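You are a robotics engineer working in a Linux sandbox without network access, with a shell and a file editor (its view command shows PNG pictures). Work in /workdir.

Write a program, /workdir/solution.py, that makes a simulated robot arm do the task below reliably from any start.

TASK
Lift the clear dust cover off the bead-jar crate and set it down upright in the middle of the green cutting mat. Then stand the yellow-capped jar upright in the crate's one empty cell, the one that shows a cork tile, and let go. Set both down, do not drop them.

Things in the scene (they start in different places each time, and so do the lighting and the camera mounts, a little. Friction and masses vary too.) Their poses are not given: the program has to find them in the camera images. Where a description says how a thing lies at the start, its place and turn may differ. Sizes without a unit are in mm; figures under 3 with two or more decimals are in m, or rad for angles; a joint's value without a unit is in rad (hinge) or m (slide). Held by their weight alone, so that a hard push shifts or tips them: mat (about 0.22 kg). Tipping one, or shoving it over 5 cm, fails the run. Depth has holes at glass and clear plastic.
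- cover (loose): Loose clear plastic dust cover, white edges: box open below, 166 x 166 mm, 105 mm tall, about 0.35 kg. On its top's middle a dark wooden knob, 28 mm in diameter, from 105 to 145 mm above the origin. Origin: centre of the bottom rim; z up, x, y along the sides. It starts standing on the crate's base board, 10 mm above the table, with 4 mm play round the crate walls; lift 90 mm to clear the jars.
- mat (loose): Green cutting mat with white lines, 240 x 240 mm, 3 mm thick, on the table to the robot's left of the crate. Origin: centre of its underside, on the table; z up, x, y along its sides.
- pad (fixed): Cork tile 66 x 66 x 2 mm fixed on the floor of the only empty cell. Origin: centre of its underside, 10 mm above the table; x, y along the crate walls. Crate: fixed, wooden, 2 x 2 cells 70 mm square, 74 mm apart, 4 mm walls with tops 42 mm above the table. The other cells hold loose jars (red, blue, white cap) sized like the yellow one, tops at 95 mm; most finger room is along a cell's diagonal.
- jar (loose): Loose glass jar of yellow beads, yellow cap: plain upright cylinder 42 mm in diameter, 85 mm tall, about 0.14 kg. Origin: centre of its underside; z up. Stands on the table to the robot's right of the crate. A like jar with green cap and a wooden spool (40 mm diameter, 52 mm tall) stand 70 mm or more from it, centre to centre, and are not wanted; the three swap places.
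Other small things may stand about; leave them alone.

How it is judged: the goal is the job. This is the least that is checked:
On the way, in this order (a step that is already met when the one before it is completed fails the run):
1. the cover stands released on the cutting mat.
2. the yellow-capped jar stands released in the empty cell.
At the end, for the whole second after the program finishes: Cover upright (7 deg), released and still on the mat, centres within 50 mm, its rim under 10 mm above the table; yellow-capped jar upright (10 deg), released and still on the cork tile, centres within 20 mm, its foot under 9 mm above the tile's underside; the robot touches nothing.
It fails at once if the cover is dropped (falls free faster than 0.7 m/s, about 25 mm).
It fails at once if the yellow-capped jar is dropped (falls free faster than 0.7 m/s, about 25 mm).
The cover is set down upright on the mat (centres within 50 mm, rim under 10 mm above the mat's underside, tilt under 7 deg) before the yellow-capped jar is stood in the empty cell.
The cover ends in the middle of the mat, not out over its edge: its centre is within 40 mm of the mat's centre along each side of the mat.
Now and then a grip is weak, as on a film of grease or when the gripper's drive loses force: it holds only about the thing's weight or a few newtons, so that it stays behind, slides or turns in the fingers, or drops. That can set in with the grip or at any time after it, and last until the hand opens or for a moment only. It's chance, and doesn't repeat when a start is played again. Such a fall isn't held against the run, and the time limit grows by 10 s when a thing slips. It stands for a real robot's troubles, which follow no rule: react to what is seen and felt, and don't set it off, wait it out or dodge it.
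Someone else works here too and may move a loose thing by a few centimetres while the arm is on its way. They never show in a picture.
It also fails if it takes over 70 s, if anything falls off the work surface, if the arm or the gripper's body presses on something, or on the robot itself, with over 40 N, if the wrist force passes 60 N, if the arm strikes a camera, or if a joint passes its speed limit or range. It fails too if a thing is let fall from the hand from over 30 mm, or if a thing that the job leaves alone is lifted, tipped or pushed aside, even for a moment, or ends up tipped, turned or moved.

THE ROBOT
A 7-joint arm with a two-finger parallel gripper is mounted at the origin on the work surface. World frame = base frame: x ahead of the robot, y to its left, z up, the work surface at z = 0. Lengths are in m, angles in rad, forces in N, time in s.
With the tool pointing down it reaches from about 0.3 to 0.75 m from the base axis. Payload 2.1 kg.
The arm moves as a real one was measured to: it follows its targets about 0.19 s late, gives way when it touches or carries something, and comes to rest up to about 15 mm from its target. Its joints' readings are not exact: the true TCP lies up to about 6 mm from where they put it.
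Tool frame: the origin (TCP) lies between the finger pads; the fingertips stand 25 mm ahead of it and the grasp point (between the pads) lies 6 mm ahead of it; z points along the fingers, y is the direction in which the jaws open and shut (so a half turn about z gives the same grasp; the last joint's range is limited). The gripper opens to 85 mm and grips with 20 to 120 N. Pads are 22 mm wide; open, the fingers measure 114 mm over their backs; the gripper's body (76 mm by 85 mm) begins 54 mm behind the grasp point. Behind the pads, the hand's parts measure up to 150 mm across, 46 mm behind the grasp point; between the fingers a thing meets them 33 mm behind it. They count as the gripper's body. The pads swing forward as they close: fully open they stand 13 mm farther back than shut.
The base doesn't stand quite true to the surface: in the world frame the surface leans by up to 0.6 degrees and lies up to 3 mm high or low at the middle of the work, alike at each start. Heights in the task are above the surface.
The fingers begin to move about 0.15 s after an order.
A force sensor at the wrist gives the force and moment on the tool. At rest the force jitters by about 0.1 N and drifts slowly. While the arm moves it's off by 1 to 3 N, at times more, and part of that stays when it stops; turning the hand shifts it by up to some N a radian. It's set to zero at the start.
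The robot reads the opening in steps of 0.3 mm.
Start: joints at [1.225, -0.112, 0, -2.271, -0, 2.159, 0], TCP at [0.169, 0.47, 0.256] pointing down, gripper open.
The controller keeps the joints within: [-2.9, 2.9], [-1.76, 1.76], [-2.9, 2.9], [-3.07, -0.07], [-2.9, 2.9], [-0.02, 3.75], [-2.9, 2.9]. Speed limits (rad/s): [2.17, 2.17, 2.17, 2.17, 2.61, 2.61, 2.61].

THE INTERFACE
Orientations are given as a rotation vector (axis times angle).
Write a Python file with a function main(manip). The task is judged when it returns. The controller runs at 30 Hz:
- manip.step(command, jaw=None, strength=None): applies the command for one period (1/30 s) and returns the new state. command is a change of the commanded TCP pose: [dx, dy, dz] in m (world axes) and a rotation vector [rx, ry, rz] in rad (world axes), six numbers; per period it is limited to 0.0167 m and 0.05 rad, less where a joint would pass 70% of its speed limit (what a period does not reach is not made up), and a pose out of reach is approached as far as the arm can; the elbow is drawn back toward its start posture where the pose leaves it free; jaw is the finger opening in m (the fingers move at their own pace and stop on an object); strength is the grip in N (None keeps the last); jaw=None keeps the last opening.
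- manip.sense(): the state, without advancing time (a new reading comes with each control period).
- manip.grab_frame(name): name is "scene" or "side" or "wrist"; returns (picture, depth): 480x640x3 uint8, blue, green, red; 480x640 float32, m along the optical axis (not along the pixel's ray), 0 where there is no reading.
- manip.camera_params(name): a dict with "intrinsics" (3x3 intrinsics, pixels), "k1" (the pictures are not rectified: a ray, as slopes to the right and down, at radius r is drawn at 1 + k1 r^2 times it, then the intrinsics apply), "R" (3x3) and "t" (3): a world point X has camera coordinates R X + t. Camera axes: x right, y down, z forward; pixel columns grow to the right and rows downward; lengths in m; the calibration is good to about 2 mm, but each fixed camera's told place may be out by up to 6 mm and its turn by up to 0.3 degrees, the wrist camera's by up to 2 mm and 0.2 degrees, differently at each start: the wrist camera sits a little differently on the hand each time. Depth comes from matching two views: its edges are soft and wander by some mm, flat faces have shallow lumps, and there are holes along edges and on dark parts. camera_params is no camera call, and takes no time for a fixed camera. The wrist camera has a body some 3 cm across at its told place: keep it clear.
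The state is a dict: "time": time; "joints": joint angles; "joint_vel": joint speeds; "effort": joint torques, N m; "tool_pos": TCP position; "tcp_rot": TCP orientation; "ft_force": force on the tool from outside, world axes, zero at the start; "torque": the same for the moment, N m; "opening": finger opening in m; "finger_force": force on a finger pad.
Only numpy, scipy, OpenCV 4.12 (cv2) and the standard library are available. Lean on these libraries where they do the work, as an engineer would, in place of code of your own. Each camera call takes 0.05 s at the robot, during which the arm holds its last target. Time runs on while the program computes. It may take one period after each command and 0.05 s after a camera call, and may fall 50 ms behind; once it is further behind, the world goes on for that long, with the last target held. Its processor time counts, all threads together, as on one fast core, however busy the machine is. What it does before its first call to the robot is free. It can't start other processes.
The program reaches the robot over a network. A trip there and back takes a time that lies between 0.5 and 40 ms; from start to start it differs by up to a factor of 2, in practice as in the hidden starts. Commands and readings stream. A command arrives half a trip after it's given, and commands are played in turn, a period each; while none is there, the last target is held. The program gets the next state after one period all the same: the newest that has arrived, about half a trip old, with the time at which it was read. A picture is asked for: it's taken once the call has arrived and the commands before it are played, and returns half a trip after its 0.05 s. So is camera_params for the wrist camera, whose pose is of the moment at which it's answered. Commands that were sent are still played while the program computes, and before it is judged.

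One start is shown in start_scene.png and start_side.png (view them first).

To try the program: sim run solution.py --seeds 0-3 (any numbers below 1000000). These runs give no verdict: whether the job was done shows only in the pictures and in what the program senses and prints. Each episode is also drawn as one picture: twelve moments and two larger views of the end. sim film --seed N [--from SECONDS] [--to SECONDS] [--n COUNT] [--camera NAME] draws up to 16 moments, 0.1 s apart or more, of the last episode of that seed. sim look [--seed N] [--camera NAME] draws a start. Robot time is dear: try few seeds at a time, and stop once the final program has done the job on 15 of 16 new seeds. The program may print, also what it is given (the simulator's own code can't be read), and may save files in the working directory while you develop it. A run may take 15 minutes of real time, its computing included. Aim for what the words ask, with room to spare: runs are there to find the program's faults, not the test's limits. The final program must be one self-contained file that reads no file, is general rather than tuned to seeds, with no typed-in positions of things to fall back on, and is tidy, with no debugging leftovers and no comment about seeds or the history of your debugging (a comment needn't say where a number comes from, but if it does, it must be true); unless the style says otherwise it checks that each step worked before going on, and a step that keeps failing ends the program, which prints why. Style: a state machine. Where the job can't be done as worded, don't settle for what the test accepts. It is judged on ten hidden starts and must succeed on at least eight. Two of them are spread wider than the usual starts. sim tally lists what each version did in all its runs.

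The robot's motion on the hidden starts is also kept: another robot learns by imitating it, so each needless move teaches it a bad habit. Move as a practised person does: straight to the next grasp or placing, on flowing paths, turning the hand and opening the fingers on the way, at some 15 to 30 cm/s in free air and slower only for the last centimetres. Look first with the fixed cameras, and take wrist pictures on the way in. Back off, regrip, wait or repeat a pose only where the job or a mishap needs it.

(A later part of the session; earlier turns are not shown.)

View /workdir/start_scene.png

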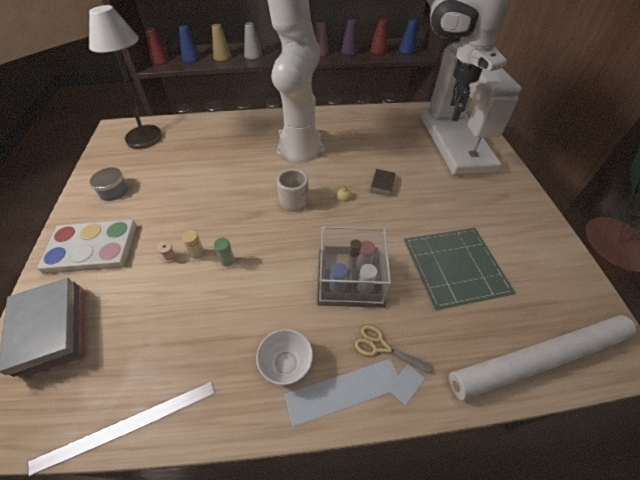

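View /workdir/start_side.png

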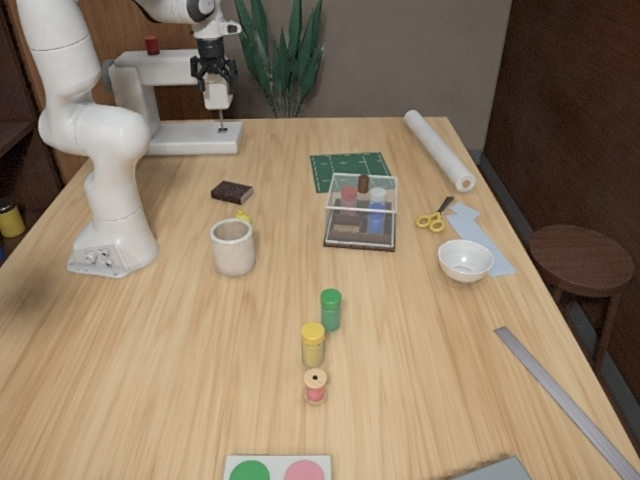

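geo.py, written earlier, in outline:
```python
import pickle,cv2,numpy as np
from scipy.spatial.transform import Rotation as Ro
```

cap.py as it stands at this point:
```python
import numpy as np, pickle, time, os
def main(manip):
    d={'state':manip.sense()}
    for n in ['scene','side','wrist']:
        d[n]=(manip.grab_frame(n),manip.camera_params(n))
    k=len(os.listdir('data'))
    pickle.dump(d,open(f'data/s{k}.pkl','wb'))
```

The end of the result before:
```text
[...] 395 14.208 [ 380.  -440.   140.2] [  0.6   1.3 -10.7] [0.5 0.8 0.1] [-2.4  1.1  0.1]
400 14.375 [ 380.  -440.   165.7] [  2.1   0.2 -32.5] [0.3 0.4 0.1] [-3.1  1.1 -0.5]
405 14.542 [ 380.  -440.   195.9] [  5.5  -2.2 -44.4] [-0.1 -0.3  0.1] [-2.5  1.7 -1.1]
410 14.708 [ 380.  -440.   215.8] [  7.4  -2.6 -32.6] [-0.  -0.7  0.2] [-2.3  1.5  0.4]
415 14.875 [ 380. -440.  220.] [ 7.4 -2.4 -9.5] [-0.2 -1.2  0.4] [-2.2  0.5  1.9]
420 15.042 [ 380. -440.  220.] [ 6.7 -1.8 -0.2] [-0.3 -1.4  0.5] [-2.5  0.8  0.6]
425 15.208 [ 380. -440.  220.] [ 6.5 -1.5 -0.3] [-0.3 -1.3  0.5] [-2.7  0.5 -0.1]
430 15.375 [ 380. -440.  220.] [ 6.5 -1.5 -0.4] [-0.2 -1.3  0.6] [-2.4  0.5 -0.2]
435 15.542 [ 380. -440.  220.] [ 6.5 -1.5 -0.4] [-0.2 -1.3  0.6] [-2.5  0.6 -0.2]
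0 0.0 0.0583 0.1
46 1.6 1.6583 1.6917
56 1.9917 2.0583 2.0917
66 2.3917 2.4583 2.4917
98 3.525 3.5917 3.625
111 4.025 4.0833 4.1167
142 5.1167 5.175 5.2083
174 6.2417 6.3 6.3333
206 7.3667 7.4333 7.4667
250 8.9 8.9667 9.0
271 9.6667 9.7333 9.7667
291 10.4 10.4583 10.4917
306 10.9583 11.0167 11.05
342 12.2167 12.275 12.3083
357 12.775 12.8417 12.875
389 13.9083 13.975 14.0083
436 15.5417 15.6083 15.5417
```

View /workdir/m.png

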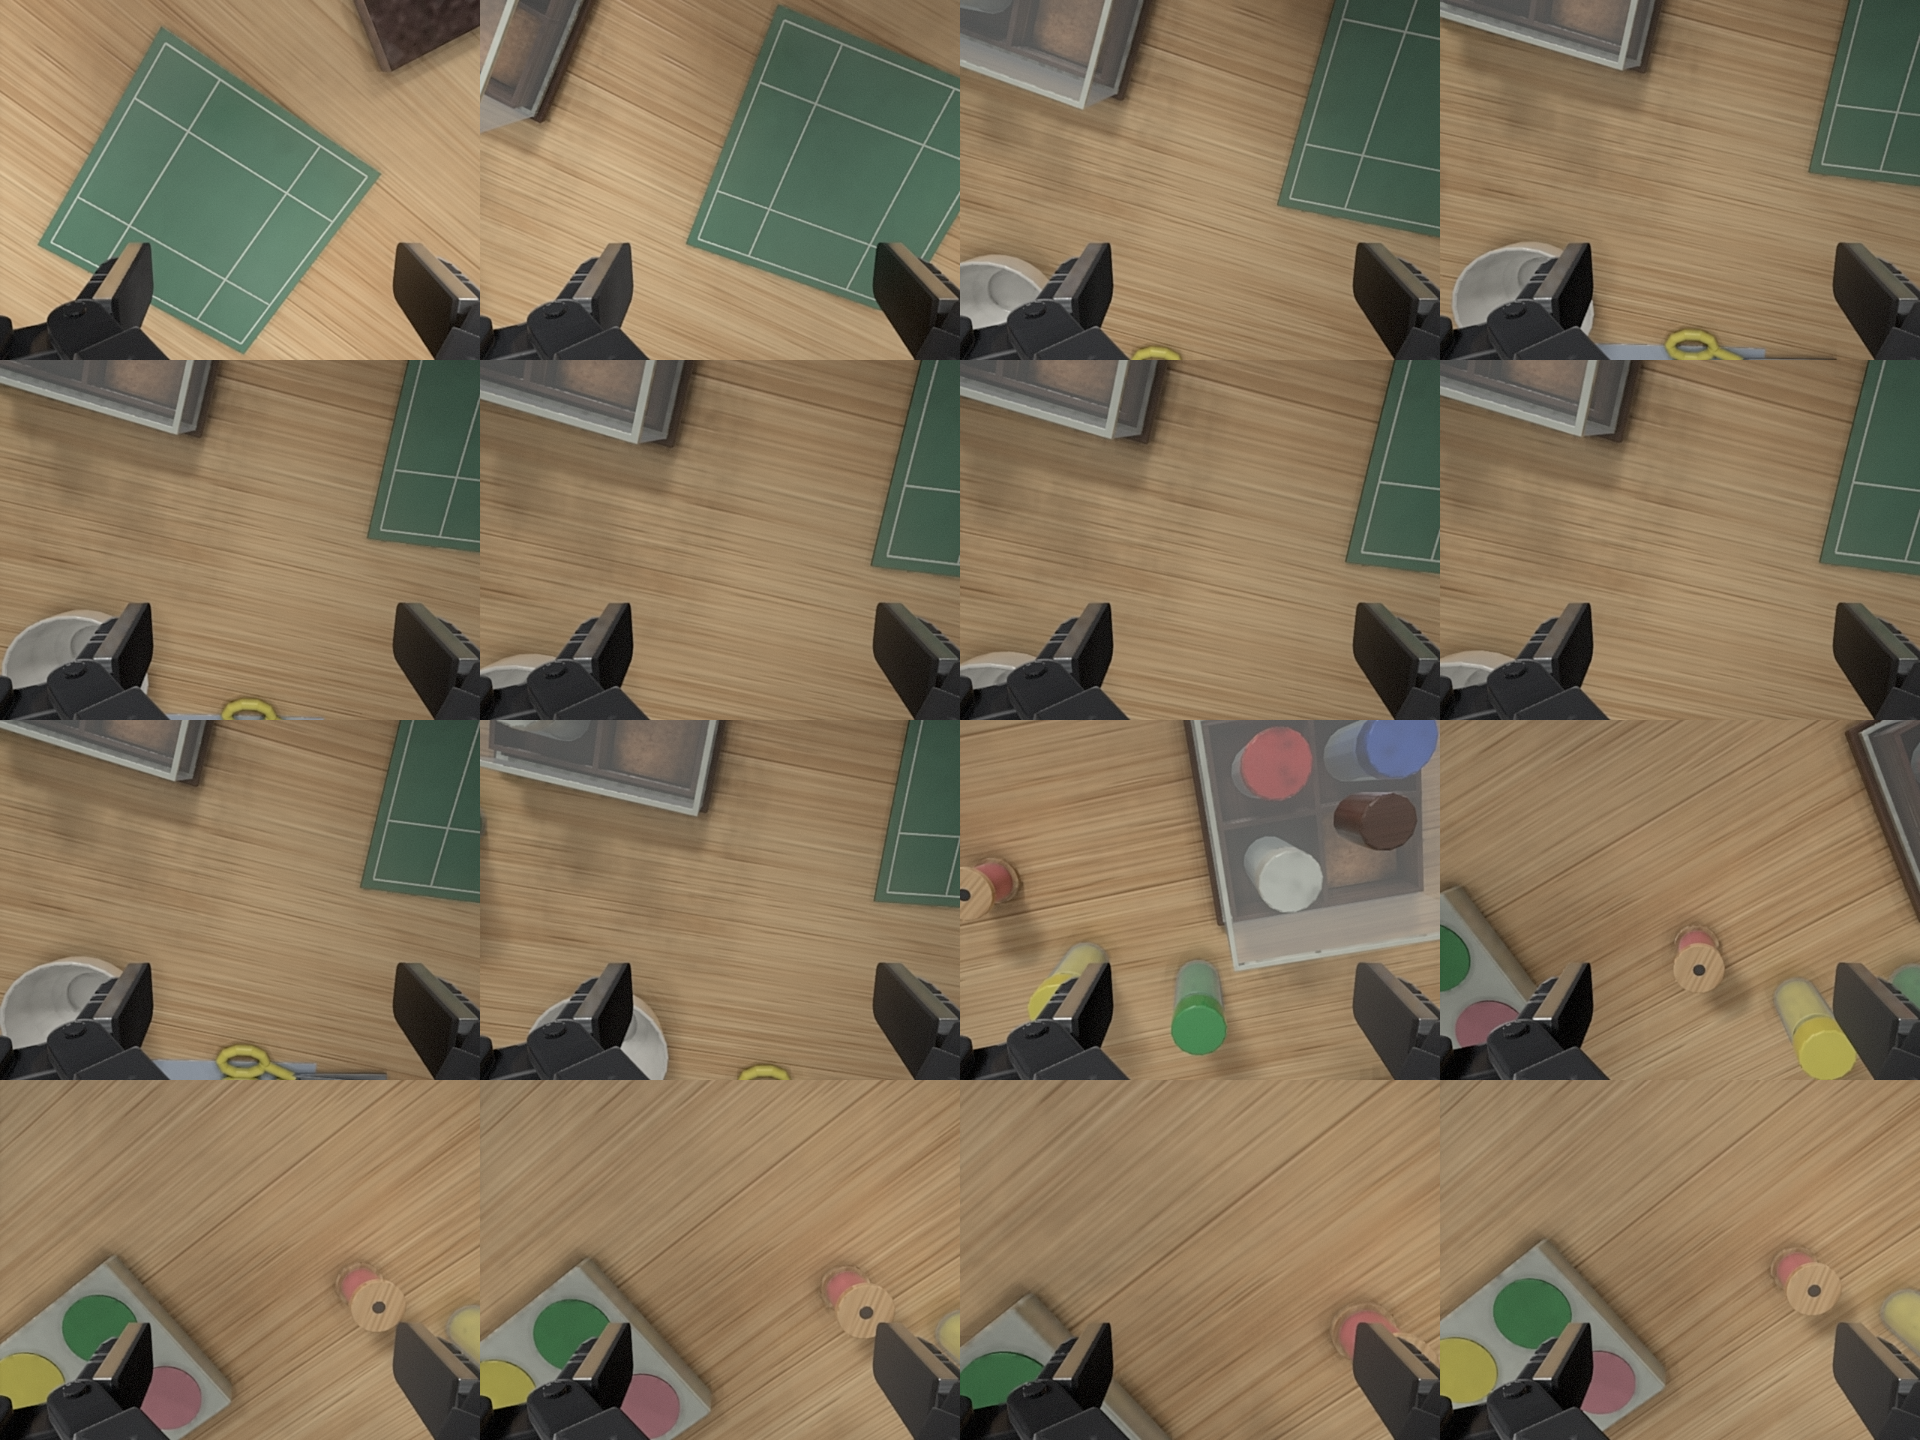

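```bash
cd /workdir; cat > an2.py <<'E'
import pickle,numpy as np,cv2
from geo import cloud
from scipy.spatial.transform import Rotation as Ro, Slerp
np.set_printoptions(precision=1,suppress=True,linewidth=200)
log,pics=pickle.load(open('probe.pkl','rb'))
S={s['time']:s for _,_,s in log}
for p in pics: S[p[3]['time']]=p[3]
T=np.array(sorted(S));P=np.array([S[t]['tool_pos'] for t in T]);sl=Slerp(T,Ro.from_rotvec([S[t]['tcp_rot'] for t in T]))
cp=pics[0][4];s=pics[0][3];Rt=Ro.from_rotvec(s['tcp_rot']).as_matrix();Rh=cp['R']@Rt;ch=Rt.T@(-cp['R'].T@cp['t']-s['tool_pos'])
def par(t):
    R=sl(t).as_matrix();p=np.array([np.interp(t,T,P[:,i]) for i in range(3)]);Rc=Rh@R.T
    return dict(cp,R=Rc,t=-Rc@(p+R@ch))
for k in range(1,17):
    i,s0,(im,dp),s1,_=pics[k];out=[]
    for off in [0,.025,.05,.075]:
        C=cloud(dp,par(s1['time']-off));ok=dp>.15
        if k>=11:
            m=ok&(C[...,2]>.048)&(C[...,2]<.062)&(np.hypot(C[...,0]-.46,C[...,1]+.34)<.05)
            out.append(C[m].mean(0)*1e3 if m.any() else None)
        else:
            h=cv2.cvtColor(im,cv2.COLOR_BGR2HSV);m=ok&(h[...,0]>55)&(h[...,0]<90)&(h[...,1]>60)&(abs(C[...,2])<.015)
            m=cv2.morphologyEx(m.astype(np.uint8),cv2.MORPH_OPEN,np.ones((3,3)))>0
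            Q=C[m]; out.append(Q[np.argsort(Q[:,0]-Q[:,1])[-20:]].mean(0)*1e3)
    print(k,round(s1['time']-s0['time'],3),*out)
# lag fit
tc=np.array([s['time'] for _,_,s in log])-1/30;Cm=np.array([p for p,_,_ in log])
for a,b in [(.05,.25),(.05,.3),(.03,.33),(.1,.25),(.08,.28),(.1,.3),(.06,.34)]:
    E=np.array([[np.interp(t-np.linspace(a,b,9),tc,Cm[:,i]).mean() for i in range(3)] for t in T])
    print(a,b,(E-P).std(0)*1e3)
E
python3 an2.py
```

```text
1 0.058 [618.  110.6  13.4] [613.1 121.4  13.2] [608.1 133.2  12.7] [603.2 145.1  12.4]
2 0.067 [623.7 115.   11.7] [617.4 122.7  11.3] [611.  130.4  11. ] [604.6 138.1  10.7]
3 0.067 [569.5 160.1  10.4] [565.3 163.6  10.4] [561.  167.2  10.5] [556.7 170.8  10.5]
4 0.067 [573.8 162.   10. ] [573.8 161.8  10. ] [573.8 161.6  10. ] [573.8 161.4   9.9]
5 0.058 [574.  160.8   5.2] [574.9 160.9   7.6] [575.7 161.1  10. ] [576.7 161.2  11.9]
6 0.058 [582.3 157.6  10.2] [582.3 157.5  10.2] [582.3 157.3  10.2] [582.3 157.2  10.1]
7 0.058 [583.4 158.   10.1] [583.4 158.   10.1] [583.4 158.   10.1] [583.5 158.   10.1]
8 0.067 [578.6 154.7  10.3] [578.6 154.7  10.4] [578.6 154.7  10.4] [578.6 154.7  10.4]
9 0.067 [570.8 159.9  10.6] [570.8 159.9  10.6] [570.8 159.9  10.6] [570.8 159.9  10.6]
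10 0.067 [568.8 149.3   9.1] [569.9 153.9   9.6] [570.2 157.6  10.2] [570.6 161.2  10.6]
11 0.058 None [ 462.6 -387.2   58.4] [ 468.2 -381.    57.3] [ 475.5 -373.5   56.2]
12 0.058 None [ 464.4 -388.1   58.9] [ 467.7 -384.2   59.7] [ 471.2 -379.9   59.5]
13 0.058 [ 468.5 -384.6   60.1] [ 468.5 -384.6   60.1] [ 468.4 -384.7   60.1] [ 468.4 -384.7   60.1]
14 0.067 [ 467.3 -385.6   51.8] [ 467.3 -385.3   55.3] [ 467.2 -385.    58.9] [ 465.7 -383.4   57.9]
15 0.067 [ 467.4 -382.4   58.9] [ 467.4 -382.4   58.9] [ 467.3 -382.5   58.9] [ 467.2 -382.5   58.9]
16 0.067 [ 468.1 -385.    60.1] [ 468.1 -384.9   60.1] [ 468.1 -384.9   60.1] [ 468.2 -384.9   60.1]
0.05 0.25 [8.3 8.1 6.3]
0.05 0.3 [6.6 5.8 5.1]
0.03 0.33 [6.3 5.5 4.9]
0.1 0.25 [6.6 5.8 5.1]
0.08 0.28 [6.3 5.3 4.9]
0.1 0.3 [5.2 3.8 3.9]
0.06 0.34 [5.2 4.  3.9]
```

```bash
cd /workdir; cat > solution.py <<'E'
"""Move the dust cover to the cutting mat, then stand the yellow jar in the crate."""
from collections import deque
from dataclasses import dataclass

import cv2
import numpy as np
from scipy.spatial import cKDTree
from scipy.spatial.transform import Rotation

cv2.setNumThreads(1)

DT = 1 / 30
UP = np.array([0.0, 0.0, 1.0])

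COVER_SIDE, COVER_HEIGHT = 0.166, 0.105
KNOB_WIDTH, KNOB_TOP = 0.028, 0.145
MAT_SIDE, MAT_HEIGHT = 0.240, 0.003
JAR_WIDTH, JAR_HEIGHT = 0.042, 0.085
BOARD_TOP, TILE_TOP, WALL_TOP, CRATE_JAR_TOP = 0.010, 0.012, 0.042, 0.095
CELL_PITCH = 0.074
FINGERTIP = 0.025

FAST, CARRY, APPROACH, TOUCH = 0.28, 0.25, 0.12, 0.03
GRIP_FORCE = 70.0


def wrap(angle, period=2 * np.pi):
    return (angle + period / 2) % period - period / 2


def azimuth(point):
    return np.arctan2(point[1], point[0])


def turn(yaw):
    return np.array([[np.cos(yaw), -np.sin(yaw)], [np.sin(yaw), np.cos(yaw)]])


def apart(a, b):
    return np.linalg.norm(np.asarray(a)[..., :2] - np.asarray(b)[..., :2], axis=-1)


HAND_DOWN = Rotation.from_rotvec([np.pi, 0, 0])


def attitude(pose):
    return Rotation.from_rotvec([pose[3], pose[4], 0]) * Rotation.from_rotvec(pose[5] * UP) * HAND_DOWN


def lean_of(axis):
    sine = np.hypot(axis[0], axis[1])
    return np.array([-axis[1], axis[0]]) * np.arctan2(sine, axis[2]) / max(sine, 1e-9)


def pose_of(state, near_yaw):
    rotation = Rotation.from_rotvec(state["tcp_rot"])
    lean = lean_of(rotation.apply(-UP))
    ahead = (Rotation.from_rotvec([*-lean, 0]) * rotation).apply([1, 0, 0])
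    return np.r_[state["tool_pos"], lean, near_yaw + wrap(azimuth(ahead) - near_yaw)]


class Arm:
    AXES = {"xy": slice(0, 2), "z": slice(2, 3), "lean": slice(3, 5), "yaw": slice(5, 6)}
    BRAKING = {"xy": 0.6, "z": 0.7, "lean": 3.0, "yaw": 4.0}
    SMOOTHING = np.hanning(12)[1:-1] / np.hanning(12).sum()
    LAGS = np.linspace(0.09, 0.33, 9)
    TRIM_LIMIT = np.array([0.018, 0.018, 0.015, 0.03, 0.03, 0.0])

    def __init__(self, manip):
        self.manip = manip
        self.state = manip.sense()
        self.pose = pose_of(self.state, self.state["joints"][0])
        self.goal, self.lead, self.command = (self.pose.copy() for _ in range(3))
        self.speed = dict.fromkeys(self.AXES, 0.0)
        self.trail = deque([self.pose.copy()] * len(self.SMOOTHING), len(self.SMOOTHING))
        self.sent = deque([np.r_[self.time, self.pose]], 16)
        self.seen = deque([np.r_[self.time, self.pose]], 8)
        self.forces = deque([self.state["ft_force"]], 12)
        self.trim, self.trimming = np.zeros(6), True
        self.jaw = self.strength = None

    @property
    def time(self):
        return self.state["time"]

    def aim(self, axes, value, speed):
        self.goal[self.AXES[axes]] = value
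        self.speed[axes] = speed

    def lead_left(self, axes):
        return np.linalg.norm((self.goal - self.lead)[self.AXES[axes]])

    def left(self, axes):
        return np.linalg.norm((self.goal - self.pose)[self.AXES[axes]])

    def halt(self):
        self.goal = self.lead.copy()

    def step(self):
        for axes, part in self.AXES.items():
            left = self.lead_left(axes)
            if left > 0:
                stride = DT * min(self.speed[axes], np.sqrt(2 * self.BRAKING[axes] * left))
                self.lead[part] += (self.goal - self.lead)[part] * min(1.0, stride / left)
        self.trail.append(self.lead.copy())
        if self.trimming:
            self.update_trim()
        command = self.SMOOTHING @ np.array(self.trail) + self.trim
        spin = (attitude(command) * attitude(self.command).inv()).as_rotvec()
        shift = command[:3] - self.command[:3]
        self.command = command
        self.sent.append(np.r_[self.time, command])
        self.note(self.manip.step(np.r_[shift, spin], self.jaw, self.strength))

    def update_trim(self):
        due = sample(self.sent, self.time - self.LAGS).mean(axis=0)
        pace = apart(due, self.command) / self.LAGS.mean()
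        gain = DT / 0.25 / (1 + (pace / 0.06) ** 2)
        climbing = abs(due[2] - self.command[2]) / self.LAGS.mean()
        gains = gain * np.array([1, 1, 0.5 / (1 + (climbing / 0.03) ** 2), 0.6, 0.6, 0])
        self.trim = np.clip(self.trim + gains * (due - self.pose - self.trim), -self.TRIM_LIMIT, self.TRIM_LIMIT)

    def note(self, state):
        self.state = state
        self.pose = pose_of(state, self.pose[5])
        self.seen.append(np.r_[self.time, self.pose])
        self.forces.append(state["ft_force"])

    def force(self, count=2):
        return np.mean(list(self.forces)[-count:], axis=0)


def sample(history, times):
    rows = np.array(history)
    return np.stack([np.interp(times, rows[:, 0], column) for column in rows[:, 1:].T], axis=-1)


class View:
    def __init__(self, camera, picture, depth, rotation, centre):
        self.camera, self.rotation, self.centre = camera, rotation, centre
        self.valid = depth > 0
        self.depth = depth
        self.hue, self.sat, self.val = cv2.split(cv2.cvtColor(cv2.blur(picture, (3, 3)), cv2.COLOR_BGR2HSV))
        self.rays = cv2.transform(camera.rays, rotation.T)
        self.points = self.rays * depth[..., None] + centre.astype(np.float32)
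        if camera.table is None:
            camera.table = fit_table(self.points[::4, ::4][self.valid[::4, ::4]])
        self.table = camera.table
        a, b, c = self.table.astype(np.float32)
        self.height = self.points[..., 2] - a * self.points[..., 0] - b * self.points[..., 1] - c

    def between(self, low, high):
        return self.valid & (self.height > low) & (self.height < high)

    def near(self, centre, radius):
        return cv2.magnitude(self.points[..., 0] - np.float32(centre[0]), self.points[..., 1] - np.float32(centre[1])) < radius

    def levelled(self, mask):
        return np.c_[self.points[mask][:, :2], self.height[mask]]

    def on_level(self, mask, height):
        normal = np.r_[-self.table[:2], 1.0]
        rays = self.rays[mask]
        reach = (self.table[2] + height - normal @ self.centre) / (rays @ normal)
        return self.centre[:2] + rays[:, :2] * reach[:, None]

    def pixel(self, point):
        lens = self.camera
        return cv2.projectPoints(np.reshape(point, (-1, 3)) - self.centre, cv2.Rodrigues(self.rotation)[0],
                                 np.zeros(3), lens.intrinsics, lens.distortion)[0].reshape(-1, 2)

    def yellow(self):
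        return (self.hue >= 21) & (self.hue <= 36) & (self.sat > 85)

    def green(self):
        return (self.hue >= 45) & (self.hue <= 95) & (self.sat > 30)


class Camera:
    def __init__(self, arm, name):
        self.arm, self.name, self.table = arm, name, None
        params = arm.manip.camera_params(name)
        self.intrinsics, self.distortion = params["intrinsics"], np.array([params["k1"], 0, 0, 0])
        self.rotation, self.centre = params["R"], -params["R"].T @ params["t"]
        if name == "wrist":
            hand = attitude(arm.pose).as_matrix()
            self.rotation, self.centre = self.rotation @ hand, hand.T @ (self.centre - arm.pose[:3])
        right, down = cv2.initInverseRectificationMap(self.intrinsics, self.distortion, None, np.eye(3), (640, 480), cv2.CV_32FC1)
        self.rays = cv2.merge([right, down, np.ones_like(right)])

    def look(self):
        arm = self.arm
        picture, depth = arm.manip.grab_frame(self.name)
        arm.note(arm.manip.sense())
        if self.name != "wrist":
            return View(self, picture, depth, self.rotation, self.centre)
        pose = sample(arm.seen, arm.time - 0.05)
        hand = attitude(pose).as_matrix()
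        return View(self, picture, depth, self.rotation @ hand.T, pose[:3] + hand @ self.centre)


def in_reach(points):
    radius = np.hypot(points[..., 0], points[..., 1])
    return (radius > 0.22) & (radius < 0.82) & (points[..., 0] > 0.12)


def fit_table(points):
    points = points[in_reach(points)]
    basis = np.c_[points[:, :2], np.ones(len(points))]
    plane = np.zeros(3)
    for band in (0.025, 0.008, 0.004, 0.003):
        flat = abs(points[:, 2] - basis @ plane) < band
        plane = np.linalg.lstsq(basis[flat], points[flat, 2], rcond=None)[0]
    return plane


def blobs(mask, least):
    count, labels, stats, _ = cv2.connectedComponentsWithStats(mask.astype(np.uint8))
    for label in 1 + np.argsort(-stats[1:, cv2.CC_STAT_AREA]):
        if stats[label, cv2.CC_STAT_AREA] >= least:
            yield labels == label


def top_disc(points, width, tolerance):
    level = np.percentile(points[:, 2], 85)
    face = points[abs(points[:, 2] - level) < tolerance]
    centre = np.median(face, axis=0)
    face = face[apart(face, centre) < 0.75 * width]
    if len(face) < 12:
        return None
    spread = 4 * np.sqrt(np.linalg.eigvalsh(np.cov(face[:, :2].T)))
    if spread[0] < 0.6 * width or spread[1] > 1.4 * width:
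        return None
    return np.r_[face[:, :2].mean(axis=0), np.median(face[:, 2])]


def cover_yaw(views, knob):
    edges = np.vstack([v.points[v.between(knob[2] - 0.052, knob[2] - 0.030) & v.near(knob, 0.125)][:, :2] for v in views]) - knob[:2]
    edges = edges[::1 + len(edges) // 600]
    yaws = np.radians(np.arange(-45, 45, 1.0))
    scores = [np.exp(-((abs(edges @ turn(yaw)).max(axis=1) - COVER_SIDE / 2 + 0.002) / 0.005) ** 2).sum() for yaw in yaws]
    return yaws[np.argmax(scores)]


def find_knob(views):
    found = []
    for view in views:
        holes = cv2.blur((~view.valid).astype(np.float32), (35, 35))
        for blob in blobs(view.between(KNOB_TOP - 0.015, KNOB_TOP + 0.025) & (holes > 0.4) & in_reach(view.points), 20):
            top = top_disc(view.levelled(blob), KNOB_WIDTH, 0.008)
            if top is not None:
                found.append(top)
                break
    return np.mean(found, axis=0) if found else None


def find_jar(views):
    found = []
    for view in views:
        for blob in blobs(view.between(JAR_HEIGHT - 0.02, JAR_HEIGHT + 0.03) & view.yellow() & in_reach(view.points), 30):
            top = top_disc(view.levelled(blob), JAR_WIDTH, 0.007)
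            if top is not None:
                found.append(top)
                break
    return np.mean(found, axis=0) if found else None


def find_mat(view):
    mask = view.green() & (~view.valid | (abs(view.height) < 0.012))
    mask = cv2.morphologyEx(mask.astype(np.uint8), cv2.MORPH_OPEN, np.ones((3, 3)))
    mask = cv2.morphologyEx(mask, cv2.MORPH_CLOSE, np.ones((7, 7)))
    for blob in blobs(mask, 800):
        centre, sides, angle = cv2.minAreaRect(view.on_level(blob, MAT_HEIGHT).astype(np.float32))
        if max(abs(np.array(sides) - MAT_SIDE)) < 0.02:
            return np.r_[centre, np.radians(angle)]
    return None


def close_top(view, mask, guess, width, radius):
    mask = mask & view.near(guess, radius) & view.valid & (abs(view.points[..., 2] - guess[2]) < 0.02)
    for blob in blobs(mask, 500):
        top = top_disc(view.points[blob], width, 0.004)
        if top is not None:
            return top
    return None


class Job:
    def __init__(self, manip):
        self.arm = Arm(manip)
        self.scene, self.side, self.wrist = (Camera(self.arm, name) for name in ("scene", "side", "wrist"))

    def until(self, done, timeout=6.0):
        end = self.arm.time + timeout
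        while not done():
            if self.arm.time > end:
                return False
            self.arm.step()
        return True

    def say(self, *a):
        print(f"{self.arm.time:.2f}", *[np.round(x, 4) if not isinstance(x, (str, type(None))) else x for x in a])

    def table_z(self, p):
        return self.table @ [p[0], p[1], 1]

    def head_for(self, xy, yaw, speed):
        arm = self.arm
        arm.aim("xy", xy[:2], speed)
        seconds = max(0.5, arm.lead_left("xy") / speed)
        arm.aim("yaw", yaw, min(1.2, max(0.2, abs(yaw - arm.lead[5]) / seconds)))
        return seconds

    def approach(self, top, width, depth, mask):
        arm = self.arm
        def refine(radius):
            nonlocal top
            view = self.wrist.look()
            seen = close_top(view, mask(view), top, width, radius)
            self.say("seen", seen, "hand", arm.pose)
            if seen is not None:
                top = seen
                arm.aim("xy", top[:2], FAST)
        self.until(lambda: arm.left("xy") < 0.07)
        refine(0.07)
        self.until(lambda: arm.lead_left("xy") < 0.002)
        arm.aim("z", top[2] - depth, APPROACH)
        self.until(lambda: arm.pose[2] < top[2] + FINGERTIP + 0.025)
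        refine(0.05)
        arm.aim("z", top[2] - depth, APPROACH)
        self.until(lambda: arm.left("z") < 0.004 and arm.left("xy") < 0.003, 2)
        refine(0.03)
        arm.trimming = False
        arm.jaw, arm.strength = 0.0, GRIP_FORCE
        self.until(lambda: arm.state["finger_force"] > 0.7 * GRIP_FORCE, 1.5)
        self.say("grip", arm.state["opening"], arm.state["finger_force"], arm.pose, arm.force())
        arm.trimming = True
        return top

    def set_down(self, z, opening):
        arm = self.arm
        arm.aim("z", z + 0.010, 0.2)
        self.until(lambda: arm.pose[2] < z + 0.07)
        self.wrist.look()
        self.until(lambda: arm.lead_left("z") < 0.002)
        arm.aim("z", z - 0.02, TOUCH)
        self.until(lambda: arm.pose[2] < z + 0.016)
        base = arm.force(6)[2]
        arm.trimming = False
        ok = self.until(lambda: arm.force()[2] - base > 4, 2)
        arm.aim("z", arm.pose[2] - 0.001, 0.1)
        self.say("touch", str(ok), arm.pose, z, arm.force(), base)
        arm.jaw = opening
        self.until(lambda: arm.state["opening"] > opening - 0.008, 1.5)
        arm.trimming = True

    def run(self):
        arm = self.arm
        views = [self.scene.look(), self.side.look()]
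        self.table = self.wrist.table = (self.scene.table + self.side.table) / 2
        knob, jar, mat = find_knob(views), find_jar(views), find_mat(views[0])
        yaw = cover_yaw(views, knob)
        self.say("knob", knob, yaw, "jar", jar, "mat", mat)
        knob[2] += self.table_z(knob)
        arm.jaw = 0.06
        seconds = self.head_for(knob, azimuth(knob), FAST)
        arm.aim("lean", 0, 0.5)
        arm.aim("z", knob[2] + 0.07, 0.03)
        knob = self.approach(knob, KNOB_WIDTH, 0.007, lambda v: v.val < 140)
        z0 = arm.pose[2]
        arm.aim("z", z0 + 0.118, 0.2)
        self.until(lambda: arm.lead[2] > z0 + 0.10)
        self.head_for(mat, arm.goal[5] + wrap(mat[2] - yaw, np.pi / 2), CARRY)
        self.wrist.look()
        self.until(lambda: arm.lead_left("xy") < 0.06)
        self.say("mat", find_mat(self.scene.look()))
        self.until(lambda: arm.lead_left("xy") < 0.03)
        self.set_down(z0 - BOARD_TOP + MAT_HEIGHT + self.table_z(mat) - self.table_z(knob), 0.07)
        views = [self.scene.look(), self.side.look()]
        jar = find_jar(views)
        jar[2] += self.table_z(jar)
        z1 = arm.pose[2]
        arm.aim("z", z1 + 0.085, 0.25)
        self.until(lambda: arm.lead[2] > z1 + 0.045)
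        pts = np.vstack([v.levelled(v.between(0.035, 0.2) & v.near(jar, 0.11) & ~v.near(jar, 0.034)) for v in views])
        yaws = azimuth(jar) + np.radians(np.arange(-90, 91, 5))
        def room(y):
            if not len(pts): return 0.03
            q = np.maximum(abs((pts[:, :2] - jar[:2]) @ turn(y)) - [0.018, 0.062], 0)
            return min(0.03, np.percentile(np.linalg.norm(q, axis=1), 2))
        gy = max(yaws, key=lambda y: room(y) - 0.005 * abs(y - azimuth(jar)))
        self.say("jar", jar, gy, room(gy))
        self.head_for(jar, gy, FAST)
        self.until(lambda: apart(arm.pose, knob) < 0.05 or arm.pose[1] < knob[1])
        view = self.wrist.look()
        cells = [knob[:2] + turn(yaw) @ [a, b] * CELL_PITCH / 2 for a in (-1, 1) for b in (-1, 1)]
        fill = [sum((v.between(0.075, 0.11) & v.near(c, 0.025)).sum() for v in views) for c in cells]
        cell = cells[np.argmin(fill)]
        self.say("cells", fill, cell)
        arm.aim("z", jar[2] + 0.07, 0.08)
        jar = self.approach(jar, JAR_WIDTH, 0.014, lambda v: v.yellow())
        z0 = arm.pose[2]
        arm.aim("z", z0 + 0.125, 0.25)
        self.until(lambda: arm.lead[2] > z0 + 0.095)
        self.head_for(cell, arm.goal[5] + wrap(yaw + np.pi / 4 - arm.goal[5], np.pi / 2), CARRY)
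        self.wrist.look()
        self.until(lambda: arm.lead_left("xy") < 0.001)
        self.wrist.look()
        self.until(lambda: arm.left("xy") < 0.02)
        self.set_down(z0 + TILE_TOP + self.table_z(cell) - self.table_z(jar), 0.06)
        arm.aim("z", arm.pose[2] + 0.10, 0.2)
        self.until(lambda: arm.left("z") < 0.01)
        self.wrist.look(); self.scene.look(); self.side.look()


def main(manip):
    Job(manip).run()
E
cat > rec.txt <<'E'

_main = main
def main(manip):
    import pickle, time, traceback
    class Rec:
        def __init__(s): s.log=[]; s.pics=[]; s.par={}
        def sense(s): return manip.sense()
        def step(s,c,jaw=None,strength=None):
            if HOOK: c,jaw,strength=HOOK(s,c,jaw,strength)
            st=manip.step(c,jaw,strength); s.log.append((np.array(c),jaw,st)); return st
        def camera_params(s,n):
            s.par[n]=manip.camera_params(n); return s.par[n]
        def grab_frame(s,n):
            f=manip.grab_frame(n); s.last=f; return f
    r=Rec(); look=Camera.look
    def look2(self):
        v=look(self); r.pics.append((self.name,self.arm.time,r.last,v.rotation,v.centre,v.table,self.arm.pose.copy())); return v
    Camera.look=look2
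    try: _main(r)
    except Exception: traceback.print_exc()
    tag='%d'%(abs(r.par['scene']['t'][0]*1e6)%10000)
    print('tag',tag)
    pickle.dump((r.log,r.pics,r.par),open(f'data/r{tag}.pkl','wb'))
HOOK=None
E
cat > off.py <<'E'
import pickle,numpy as np,cv2,time,types
import solution as S
np.set_printoptions(precision=4,suppress=True,linewidth=200)
def cam(p,name):
    arm=types.SimpleNamespace(manip=types.SimpleNamespace(camera_params=lambda n:p),pose=np.zeros(6))
    return S.Camera(arm,name)
def start(k):
    d=pickle.load(open(f'data/s{k}.pkl','rb'));V=[]
    for n in ['scene','side']:
        c=cam(d[n][1],n);V.append(S.View(c,*d[n][0],c.rotation,c.centre));V[-1].im=d[n][0][0]
    return V
def run(tag):
    log,pics,par=pickle.load(open(f'data/r{tag}.pkl','rb'));C={n:cam(par[n],n) for n in par};V=[]
    for n,t,f,R,c,tb,pose in pics:
        C[n].table=tb;v=S.View(C[n],*f,R,c);v.im=f[0];v.name=n;v.t=t;v.pose=pose;V.append(v)
    return log,V
def sheet(ims,f='m.png',w=4,size=(480,360)):
    ims=[cv2.resize(i,size) for i in ims];ims+=[ims[0]*0]*(-len(ims)%w)
    cv2.imwrite(f,np.vstack([np.hstack(ims[i:i+w]) for i in range(0,len(ims),w)]))
def hmap(v,top=.17):
    c=cv2.applyColorMap(np.clip((v.height+.01)/top*255,0,255).astype(np.uint8),cv2.COLORMAP_TURBO);c[~v.valid]=0;return c
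if __name__=='__main__':
  for k in range(12):
    t=time.process_time();V=start(k);t1=time.process_time()
    kn=S.find_knob(V);print(k,[S.find_knob([v]) for v in V],np.degrees(S.cover_yaw(V,kn)).round(),[S.find_jar([v]) for v in V],S.find_mat(V[0]),round(t1-t,3),round(time.process_time()-t1,3))
E
python3 off.py
```

```text
0 [array([0.4541, 0.0261, 0.1551], dtype=float32), array([0.4567, 0.021 , 0.1535], dtype=float32)] 6.0 [array([ 0.3604, -0.3545,  0.0843], dtype=float32), array([ 0.3587, -0.3619,  0.0841], dtype=float32)] None 0.199 0.067
1 [array([0.6092, 0.011 , 0.1543], dtype=float32), array([0.6136, 0.0132, 0.1532], dtype=float32)] -10.0 [None, array([ 0.3821, -0.4468,  0.085 ], dtype=float32)] None 0.165 0.065
2 [array([ 0.4672, -0.1193,  0.1542], dtype=float32), array([ 0.4669, -0.1264,  0.1547], dtype=float32)] -2.0 [None, array([ 0.5637, -0.3445,  0.0842], dtype=float32)] None 0.154 0.069
3 [array([ 0.5282, -0.0753,  0.1548], dtype=float32), array([ 0.5285, -0.0773,  0.155 ], dtype=float32)] -8.0 [None, array([ 0.5484, -0.3287,  0.0838], dtype=float32)] None 0.148 0.067
4 [array([0.5075, 0.104 , 0.1539], dtype=float32), array([0.5052, 0.0985, 0.1541], dtype=float32)] -7.0 [None, array([ 0.5845, -0.1865,  0.084 ], dtype=float32)] None 0.144 0.057
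5 [array([0.4354, 0.0467, 0.1546], dtype=float32), array([0.4327, 0.0429, 0.1522], dtype=float32)] -10.0 [None, array([ 0.5992, -0.3106,  0.0846], dtype=float32)] [0.4853 0.3996 1.5234] 0.147 0.064
6 [array([ 0.4859, -0.0347,  0.1541], dtype=float32), array([ 0.4839, -0.0341,  0.1538], dtype=float32)] -4.0 [array([ 0.4437, -0.3641,  0.0856], dtype=float32), array([ 0.4399, -0.3651,  0.0839], dtype=float32)] None 0.126 0.054
7 [array([0.5934, 0.0182, 0.1546], dtype=float32), array([0.5905, 0.016 , 0.1538], dtype=float32)] 7.0 [array([ 0.4714, -0.2226,  0.0839], dtype=float32), array([ 0.4689, -0.2268,  0.084 ], dtype=float32)] None 0.146 0.067
8 [array([ 0.49  , -0.0669,  0.154 ], dtype=float32), array([ 0.4819, -0.0752,  0.1544], dtype=float32)] -3.0 [array([ 0.42  , -0.2765,  0.0842], dtype=float32), array([ 0.4092, -0.2881,  0.0833], dtype=float32)] None 0.148 0.072
9 [array([ 0.5588, -0.0425,  0.1547], dtype=float32), array([ 0.5548, -0.0432,  0.1548], dtype=float32)] 8.0 [array([ 0.5303, -0.2933,  0.0839], dtype=float32), array([ 0.5222, -0.2977,  0.0833], dtype=float32)] None 0.157 0.068
10 [array([0.4768, 0.1201, 0.1552], dtype=float32), array([0.4748, 0.1131, 0.1523], dtype=float32)] 9.0 [None, array([ 0.5822, -0.2871,  0.0842], dtype=float32)] None 0.165 0.073
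11 [array([ 0.4589, -0.0509,  0.155 ], dtype=float32), array([ 0.4618, -0.0521,  0.1536], dtype=float32)] -8.0 [array([ 0.3447, -0.3012,  0.084 ], dtype=float32), array([ 0.3452, -0.3064,  0.0857], dtype=float32)] None 0.163 0.07
```

```bash
cd /workdir; cat > t.py <<'E'
from off import *
ims=[]
for k in range(12):
    V=start(k);j=S.find_jar(V)
    for v in V:
        m=v.between(.075,.1)&v.near(j,.018)
        g=(v.hue>30)&(v.hue<100)&(abs(v.height)<.01)&v.valid&S.in_reach(v.points)
        g=next(S.blobs(g,100))
        tb=(abs(v.height)<.004)&v.valid&v.near(j,.15)
        q=lambda m:[np.percentile(a[m],[5,50,95]).astype(int) for a in(v.hue,v.sat,v.val)]
        print(k,*q(m),'|',*q(g),cv2.minAreaRect(v.on_level(g,.003).astype(np.float32))[1],'|',*q(tb))
    if k<4:
        v=V[0];ims.append(np.where(v.green()[...,None],(255,0,255),v.im).astype(np.uint8))
sheet(ims,w=2,size=(640,480))
import cProfile
cProfile.run('start(0)',sort='tottime')
E
python3 t.py | head -45
```

View /workdir/m.png

```text
0 [21 23 24] [ 85  91 104] [125 181 185] | [43 66 69] [19 29 34] [70 82 97] (0.23202084004878998, 0.23159416019916534) | [12 13 14] [64 70 75] [127 160 173]
0 [25 26 26] [119 128 129] [216 217 223] | [38 73 74] [37 68 82] [ 95 104 128] (0.23893727362155914, 0.2356671690940857) | [14 15 15] [78 84 91] [190 202 213]
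1 [18 20 21] [ 92  98 121] [126 191 193] | [45 69 72] [21 37 45] [66 76 95] (0.23155105113983154, 0.23140008747577667) | [13 14 14] [73 79 92] [ 84 167 182]
1 [23 24 24] [128 134 137] [223 229 235] | [38 72 73] [40 72 83] [ 99 104 132] (0.23948615789413452, 0.23634302616119385) | [16 16 17] [ 85  92 102] [179 213 221]
2 [22 24 25] [78 84 87] [183 196 198] | [44 70 72] [25 40 49] [ 79  87 103] (0.23331741988658905, 0.2340708076953888) | [13 14 15] [66 71 78] [132 165 175]
2 [25 28 29] [109 117 141] [176 224 228] | [44 74 75] [45 76 84] [105 119 140] (0.23936210572719574, 0.24383635818958282) | [16 17 18] [75 82 94] [173 205 215]
3 [18 19 20] [ 90 100 105] [172 187 193] | [44 69 71] [26 41 46] [ 83  90 105] (0.23581074178218842, 0.23535583913326263) | [14 14 15] [67 72 78] [112 181 198]
3 [22 23 23] [126 133 136] [205 208 224] | [42 75 76] [45 81 87] [102 109 128] (0.23967191576957703, 0.24245931208133698) | [17 18 19] [70 77 85] [192 203 212]
4 [19 20 21] [ 85  97 101] [189 191 195] | [43 65 69] [22 35 41] [ 81  87 103] (0.23334893584251404, 0.23293663561344147) | [13 13 14] [69 73 79] [113 165 180]
4 [22 24 24] [122 132 136] [200 204 215] | [41 70 71] [38 58 64] [100 104 119] (0.23881584405899048, 0.23659104108810425) | [15 16 17] [78 85 95] [168 187 198]
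5 [18 19 20] [68 76 80] [183 186 188] | [45 72 73] [26 46 52] [ 81  87 103] (0.23659656941890717, 0.23773178458213806) | [13 14 15] [48 62 69] [103 154 184]
5 [23 24 24] [122 131 137] [205 222 230] | [41 75 75] [43 78 84] [122 128 148] (0.24864082038402557, 0.24137452244758606) | [17 18 19] [68 77 88] [150 202 215]
6 [20 21 22] [ 92 101 108] [145 175 182] | [42 65 68] [22 33 40] [78 84 99] (0.23000313341617584, 0.2313268929719925) | [13 13 14] [71 78 84] [118 156 165]
6 [23 25 25] [122 132 140] [201 207 219] | [42 75 76] [40 78 87] [ 95 106 124] (0.23916609585285187, 0.238387331366539) | [15 16 16] [77 86 95] [160 191 199]
7 [20 21 22] [ 89  97 100] [168 177 184] | [45 68 72] [20 35 43] [72 77 97] (0.2324199080467224, 0.23132970929145813) | [13 14 15] [70 76 83] [108 160 174]
7 [25 26 26] [118 128 131] [203 205 216] | [36 69 71] [31 53 59] [ 99 103 127] (0.2347702533006668, 0.2352941632270813) | [17 18 19] [76 84 92] [171 195 205]
8 [21 23 24] [83 91 95] [183 185 191] | [42 65 68] [22 32 39] [ 82  88 103] (0.2299586534500122, 0.22996379435062408) | [13 14 15] [66 74 80] [107 164 178]
8 [24 26 26] [113 126 127] [204 206 211] | [42 67 69] [35 53 58] [100 106 124] (0.23394034802913666, 0.2345365434885025) | [15 15 17] [76 86 96] [166 197 205]
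9 [23 25 26] [83 88 91] [165 187 192] | [43 68 70] [21 34 40] [ 81  87 103] (0.23350857198238373, 0.23256856203079224) | [13 14 14] [70 77 83] [109 162 173]
9 [26 28 28] [112 120 123] [200 204 212] | [40 63 68] [34 47 57] [104 109 127] (0.23535986244678497, 0.23548154532909393) | [16 17 18] [ 83  91 100] [176 191 200]
10 [17 19 19] [85 94 97] [205 208 210] | [47 73 75] [21 38 46] [ 86  97 111] (0.2323932647705078, 0.2341446876525879) | [11 12 13] [66 72 80] [131 180 192]
10 [21 22 23] [123 130 135] [207 223 229] | [35 71 73] [31 48 68] [112 117 136] (0.2337002456188202, 0.2296852469444275) | [15 15 16] [79 89 98] [186 204 212]
11 [21 23 25] [ 86  92 116] [115 201 205] | [47 72 74] [22 36 42] [72 84 99] (0.23143257200717926, 0.2315143644809723) | [12 12 14] [72 76 82] [123 186 197]
11 [26 28 28] [109 120 122] [214 216 220] | [38 64 67] [32 44 49] [106 110 128] (0.23090995848178864, 0.23376645147800446) | [16 16 17] [82 86 92] [193 213 220]
         432 function calls in 0.168 seconds

   Ordered by: internal time

   ncalls  tottime  percall  cumtime  percall filename:lineno(function)
        2    0.136    0.068    0.136    0.068 {initInverseRectificationMap}
        2    0.017    0.008    0.027    0.014 solution.py:139(__init__)
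        2    0.002    0.001    0.006    0.003 solution.py:207(fit_table)
        8    0.002    0.000    0.002    0.000 _linalg.py:2442(lstsq)
        1    0.002    0.002    0.002    0.002 {built-in method _pickle.load}
        2    0.001    0.001    0.001    0.001 {blur}
        2    0.001    0.001    0.001    0.001 {transform}
        2    0.001    0.001    0.001    0.001 {merge}
        2    0.001    0.001    0.001    0.001 {cvtColor}
        2    0.001    0.000    0.001    0.000 {split}
        2    0.001    0.000    0.001    0.000 solution.py:202(in_reach)
        2    0.000    0.000    0.000    0.000 numeric.py:247(ones_like)
        2    0.000    0.000    0.000    0.000 _index_tricks_impl.py:344(__getitem__)
        2    0.000    0.000    0.138    0.069 solution.py:180(__init__)
        1    0.000    0.000    0.167    0.167 off.py:7(start)
        1    0.000    0.000    0.168    0.168 {built-in method builtins.exec}
```

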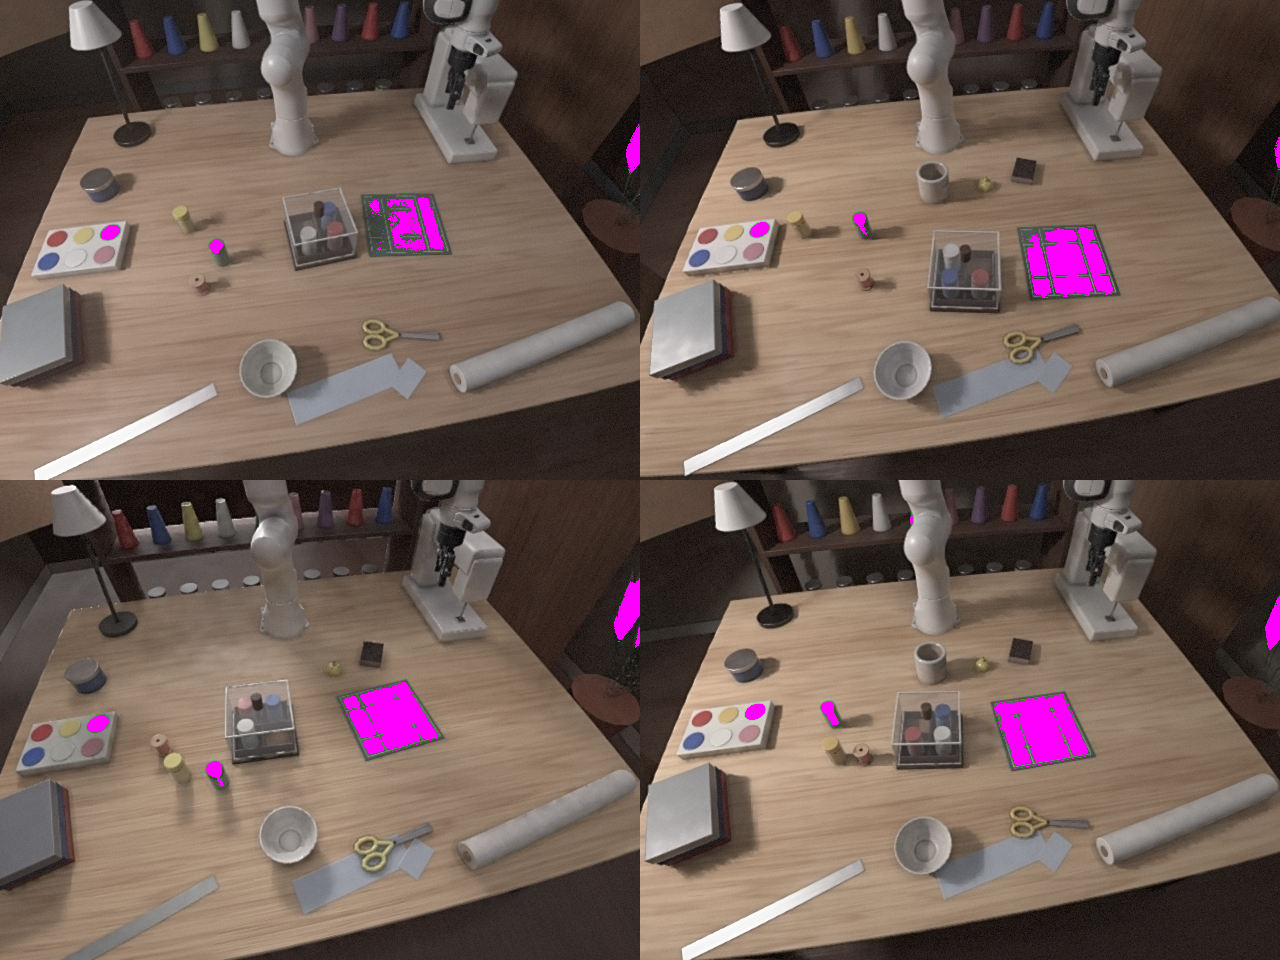

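```bash
cd /workdir; python3 - <<'E'
s=open('solution.py').read()
s=s.replace("""        return (self.hue >= 21) & (self.hue <= 36) & (self.sat > 85)""","""        hue, sat = self.hue[::6, ::6], self.sat[::6, ::6]
        wood = self.valid[::6, ::6] & (abs(self.height[::6, ::6]) < 0.015) & (hue < 25) & (sat > 35)
        wood_hue, wood_sat = (np.median(hue[wood]), np.median(sat[wood])) if wood.sum() > 50 else (15, 80)
        return (self.hue >= wood_hue + 3) & (self.hue <= 38) & (self.sat > wood_sat + 3)""")
s=s.replace("(self.hue >= 45) & (self.hue <= 95) & (self.sat > 30)","(self.hue >= 32) & (self.hue <= 95) & (self.sat > 12)")
s=s.replace("""        right, down = cv2.initInverseRectificationMap(self.intrinsics, self.distortion, None, np.eye(3), (640, 480), cv2.CV_32FC1)
        self.rays = cv2.merge([right, down, np.ones_like(right)])""","""        grid = np.dstack(np.meshgrid(np.arange(0.5, 640, 2), np.arange(0.5, 480, 2))).astype(np.float32)
        slopes = cv2.undistortPoints(grid.reshape(-1, 1, 2), self.intrinsics, self.distortion).reshape(grid.shape)
        self.rays = np.dstack([cv2.resize(slopes, (640, 480)), np.ones((480, 640), np.float32)])""")
s=s.replace("""    mask = cv2.morphologyEx(mask.astype(np.uint8), cv2.MORPH_OPEN, np.ones((3, 3)))
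    mask = cv2.morphologyEx(mask, cv2.MORPH_CLOSE, np.ones((7, 7)))
""","""    mask = cv2.morphologyEx(mask.astype(np.uint8), cv2.MORPH_CLOSE, np.ones((3, 3)))
    mask = cv2.morphologyEx(mask, cv2.MORPH_OPEN, np.ones((3, 3)))
""")
open('solution.py','w').write(s)
E
python3 off.py; cat solution.py rec.txt > dev.py
```

```text
0 [array([0.4541, 0.0261, 0.1551], dtype=float32), array([0.4567, 0.021 , 0.1535], dtype=float32)] 6.0 [array([ 0.3598, -0.3551,  0.0842], dtype=float32), array([ 0.3587, -0.3619,  0.0841], dtype=float32)] [0.428  0.2935 1.4503] 0.083 0.086
1 [array([0.6092, 0.011 , 0.1543], dtype=float32), array([0.6136, 0.0132, 0.1532], dtype=float32)] -10.0 [array([ 0.38  , -0.4412,  0.0838], dtype=float32), array([ 0.3821, -0.4468,  0.085 ], dtype=float32)] [0.5809 0.2985 1.4723] 0.07 0.069
2 [array([ 0.4672, -0.1193,  0.1542], dtype=float32), array([ 0.4669, -0.1264,  0.1547], dtype=float32)] -2.0 [array([ 0.5675, -0.3369,  0.0839], dtype=float32), array([ 0.5637, -0.3445,  0.0842], dtype=float32)] [0.4791 0.2385 0.1084] 0.057 0.078
3 [array([ 0.5282, -0.0753,  0.1548], dtype=float32), array([ 0.5285, -0.0773,  0.155 ], dtype=float32)] -8.0 [array([ 0.5491, -0.325 ,  0.0846], dtype=float32), array([ 0.5484, -0.3287,  0.0838], dtype=float32)] [0.5321 0.2414 0.0236] 0.052 0.079
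4 [array([0.5075, 0.104 , 0.1539], dtype=float32), array([0.5052, 0.0985, 0.1541], dtype=float32)] -7.0 [array([ 0.5885, -0.1798,  0.0843], dtype=float32), array([ 0.5845, -0.1865,  0.084 ], dtype=float32)] [0.5175 0.4433 1.4706] 0.053 0.074
5 [array([0.4354, 0.0467, 0.1546], dtype=float32), array([0.4327, 0.0429, 0.1522], dtype=float32)] -10.0 [array([ 0.6085, -0.3042,  0.0849], dtype=float32), array([ 0.5992, -0.3106,  0.0846], dtype=float32)] [0.4855 0.403  1.526 ] 0.053 0.067
6 [array([ 0.4859, -0.0347,  0.1541], dtype=float32), array([ 0.4839, -0.0341,  0.1538], dtype=float32)] -4.0 [array([ 0.4426, -0.3631,  0.0851], dtype=float32), array([ 0.4399, -0.3651,  0.0839], dtype=float32)] [0.4373 0.266  1.5399] 0.055 0.067
7 [array([0.5934, 0.0182, 0.1546], dtype=float32), array([0.5905, 0.016 , 0.1538], dtype=float32)] 7.0 [array([ 0.4732, -0.2219,  0.0834], dtype=float32), array([ 0.4689, -0.2268,  0.084 ], dtype=float32)] [0.6134 0.3255 1.5038] 0.051 0.08
8 [array([ 0.49  , -0.0669,  0.154 ], dtype=float32), array([ 0.4819, -0.0752,  0.1544], dtype=float32)] -3.0 [array([ 0.4188, -0.2772,  0.0839], dtype=float32), array([ 0.4092, -0.2881,  0.0833], dtype=float32)] [0.4414 0.2979 0.0653] 0.041 0.08
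9 [array([ 0.5588, -0.0425,  0.1547], dtype=float32), array([ 0.5548, -0.0432,  0.1548], dtype=float32)] 8.0 [array([ 0.5275, -0.2933,  0.0838], dtype=float32), array([ 0.5222, -0.2977,  0.0833], dtype=float32)] [0.5804 0.3047 1.4842] 0.059 0.077
10 [array([0.4768, 0.1201, 0.1552], dtype=float32), array([0.4748, 0.1131, 0.1523], dtype=float32)] 9.0 [array([ 0.5868, -0.2792,  0.0853], dtype=float32), array([ 0.5823, -0.2872,  0.0842], dtype=float32)] [0.4734 0.3866 0.0693] 0.058 0.081
11 [array([ 0.4589, -0.0509,  0.155 ], dtype=float32), array([ 0.4618, -0.0521,  0.1536], dtype=float32)] -8.0 [array([ 0.3448, -0.3016,  0.084 ], dtype=float32), array([ 0.3452, -0.3064,  0.0857], dtype=float32)] [0.4611 0.2271 1.459 ] 0.056 0.078
```

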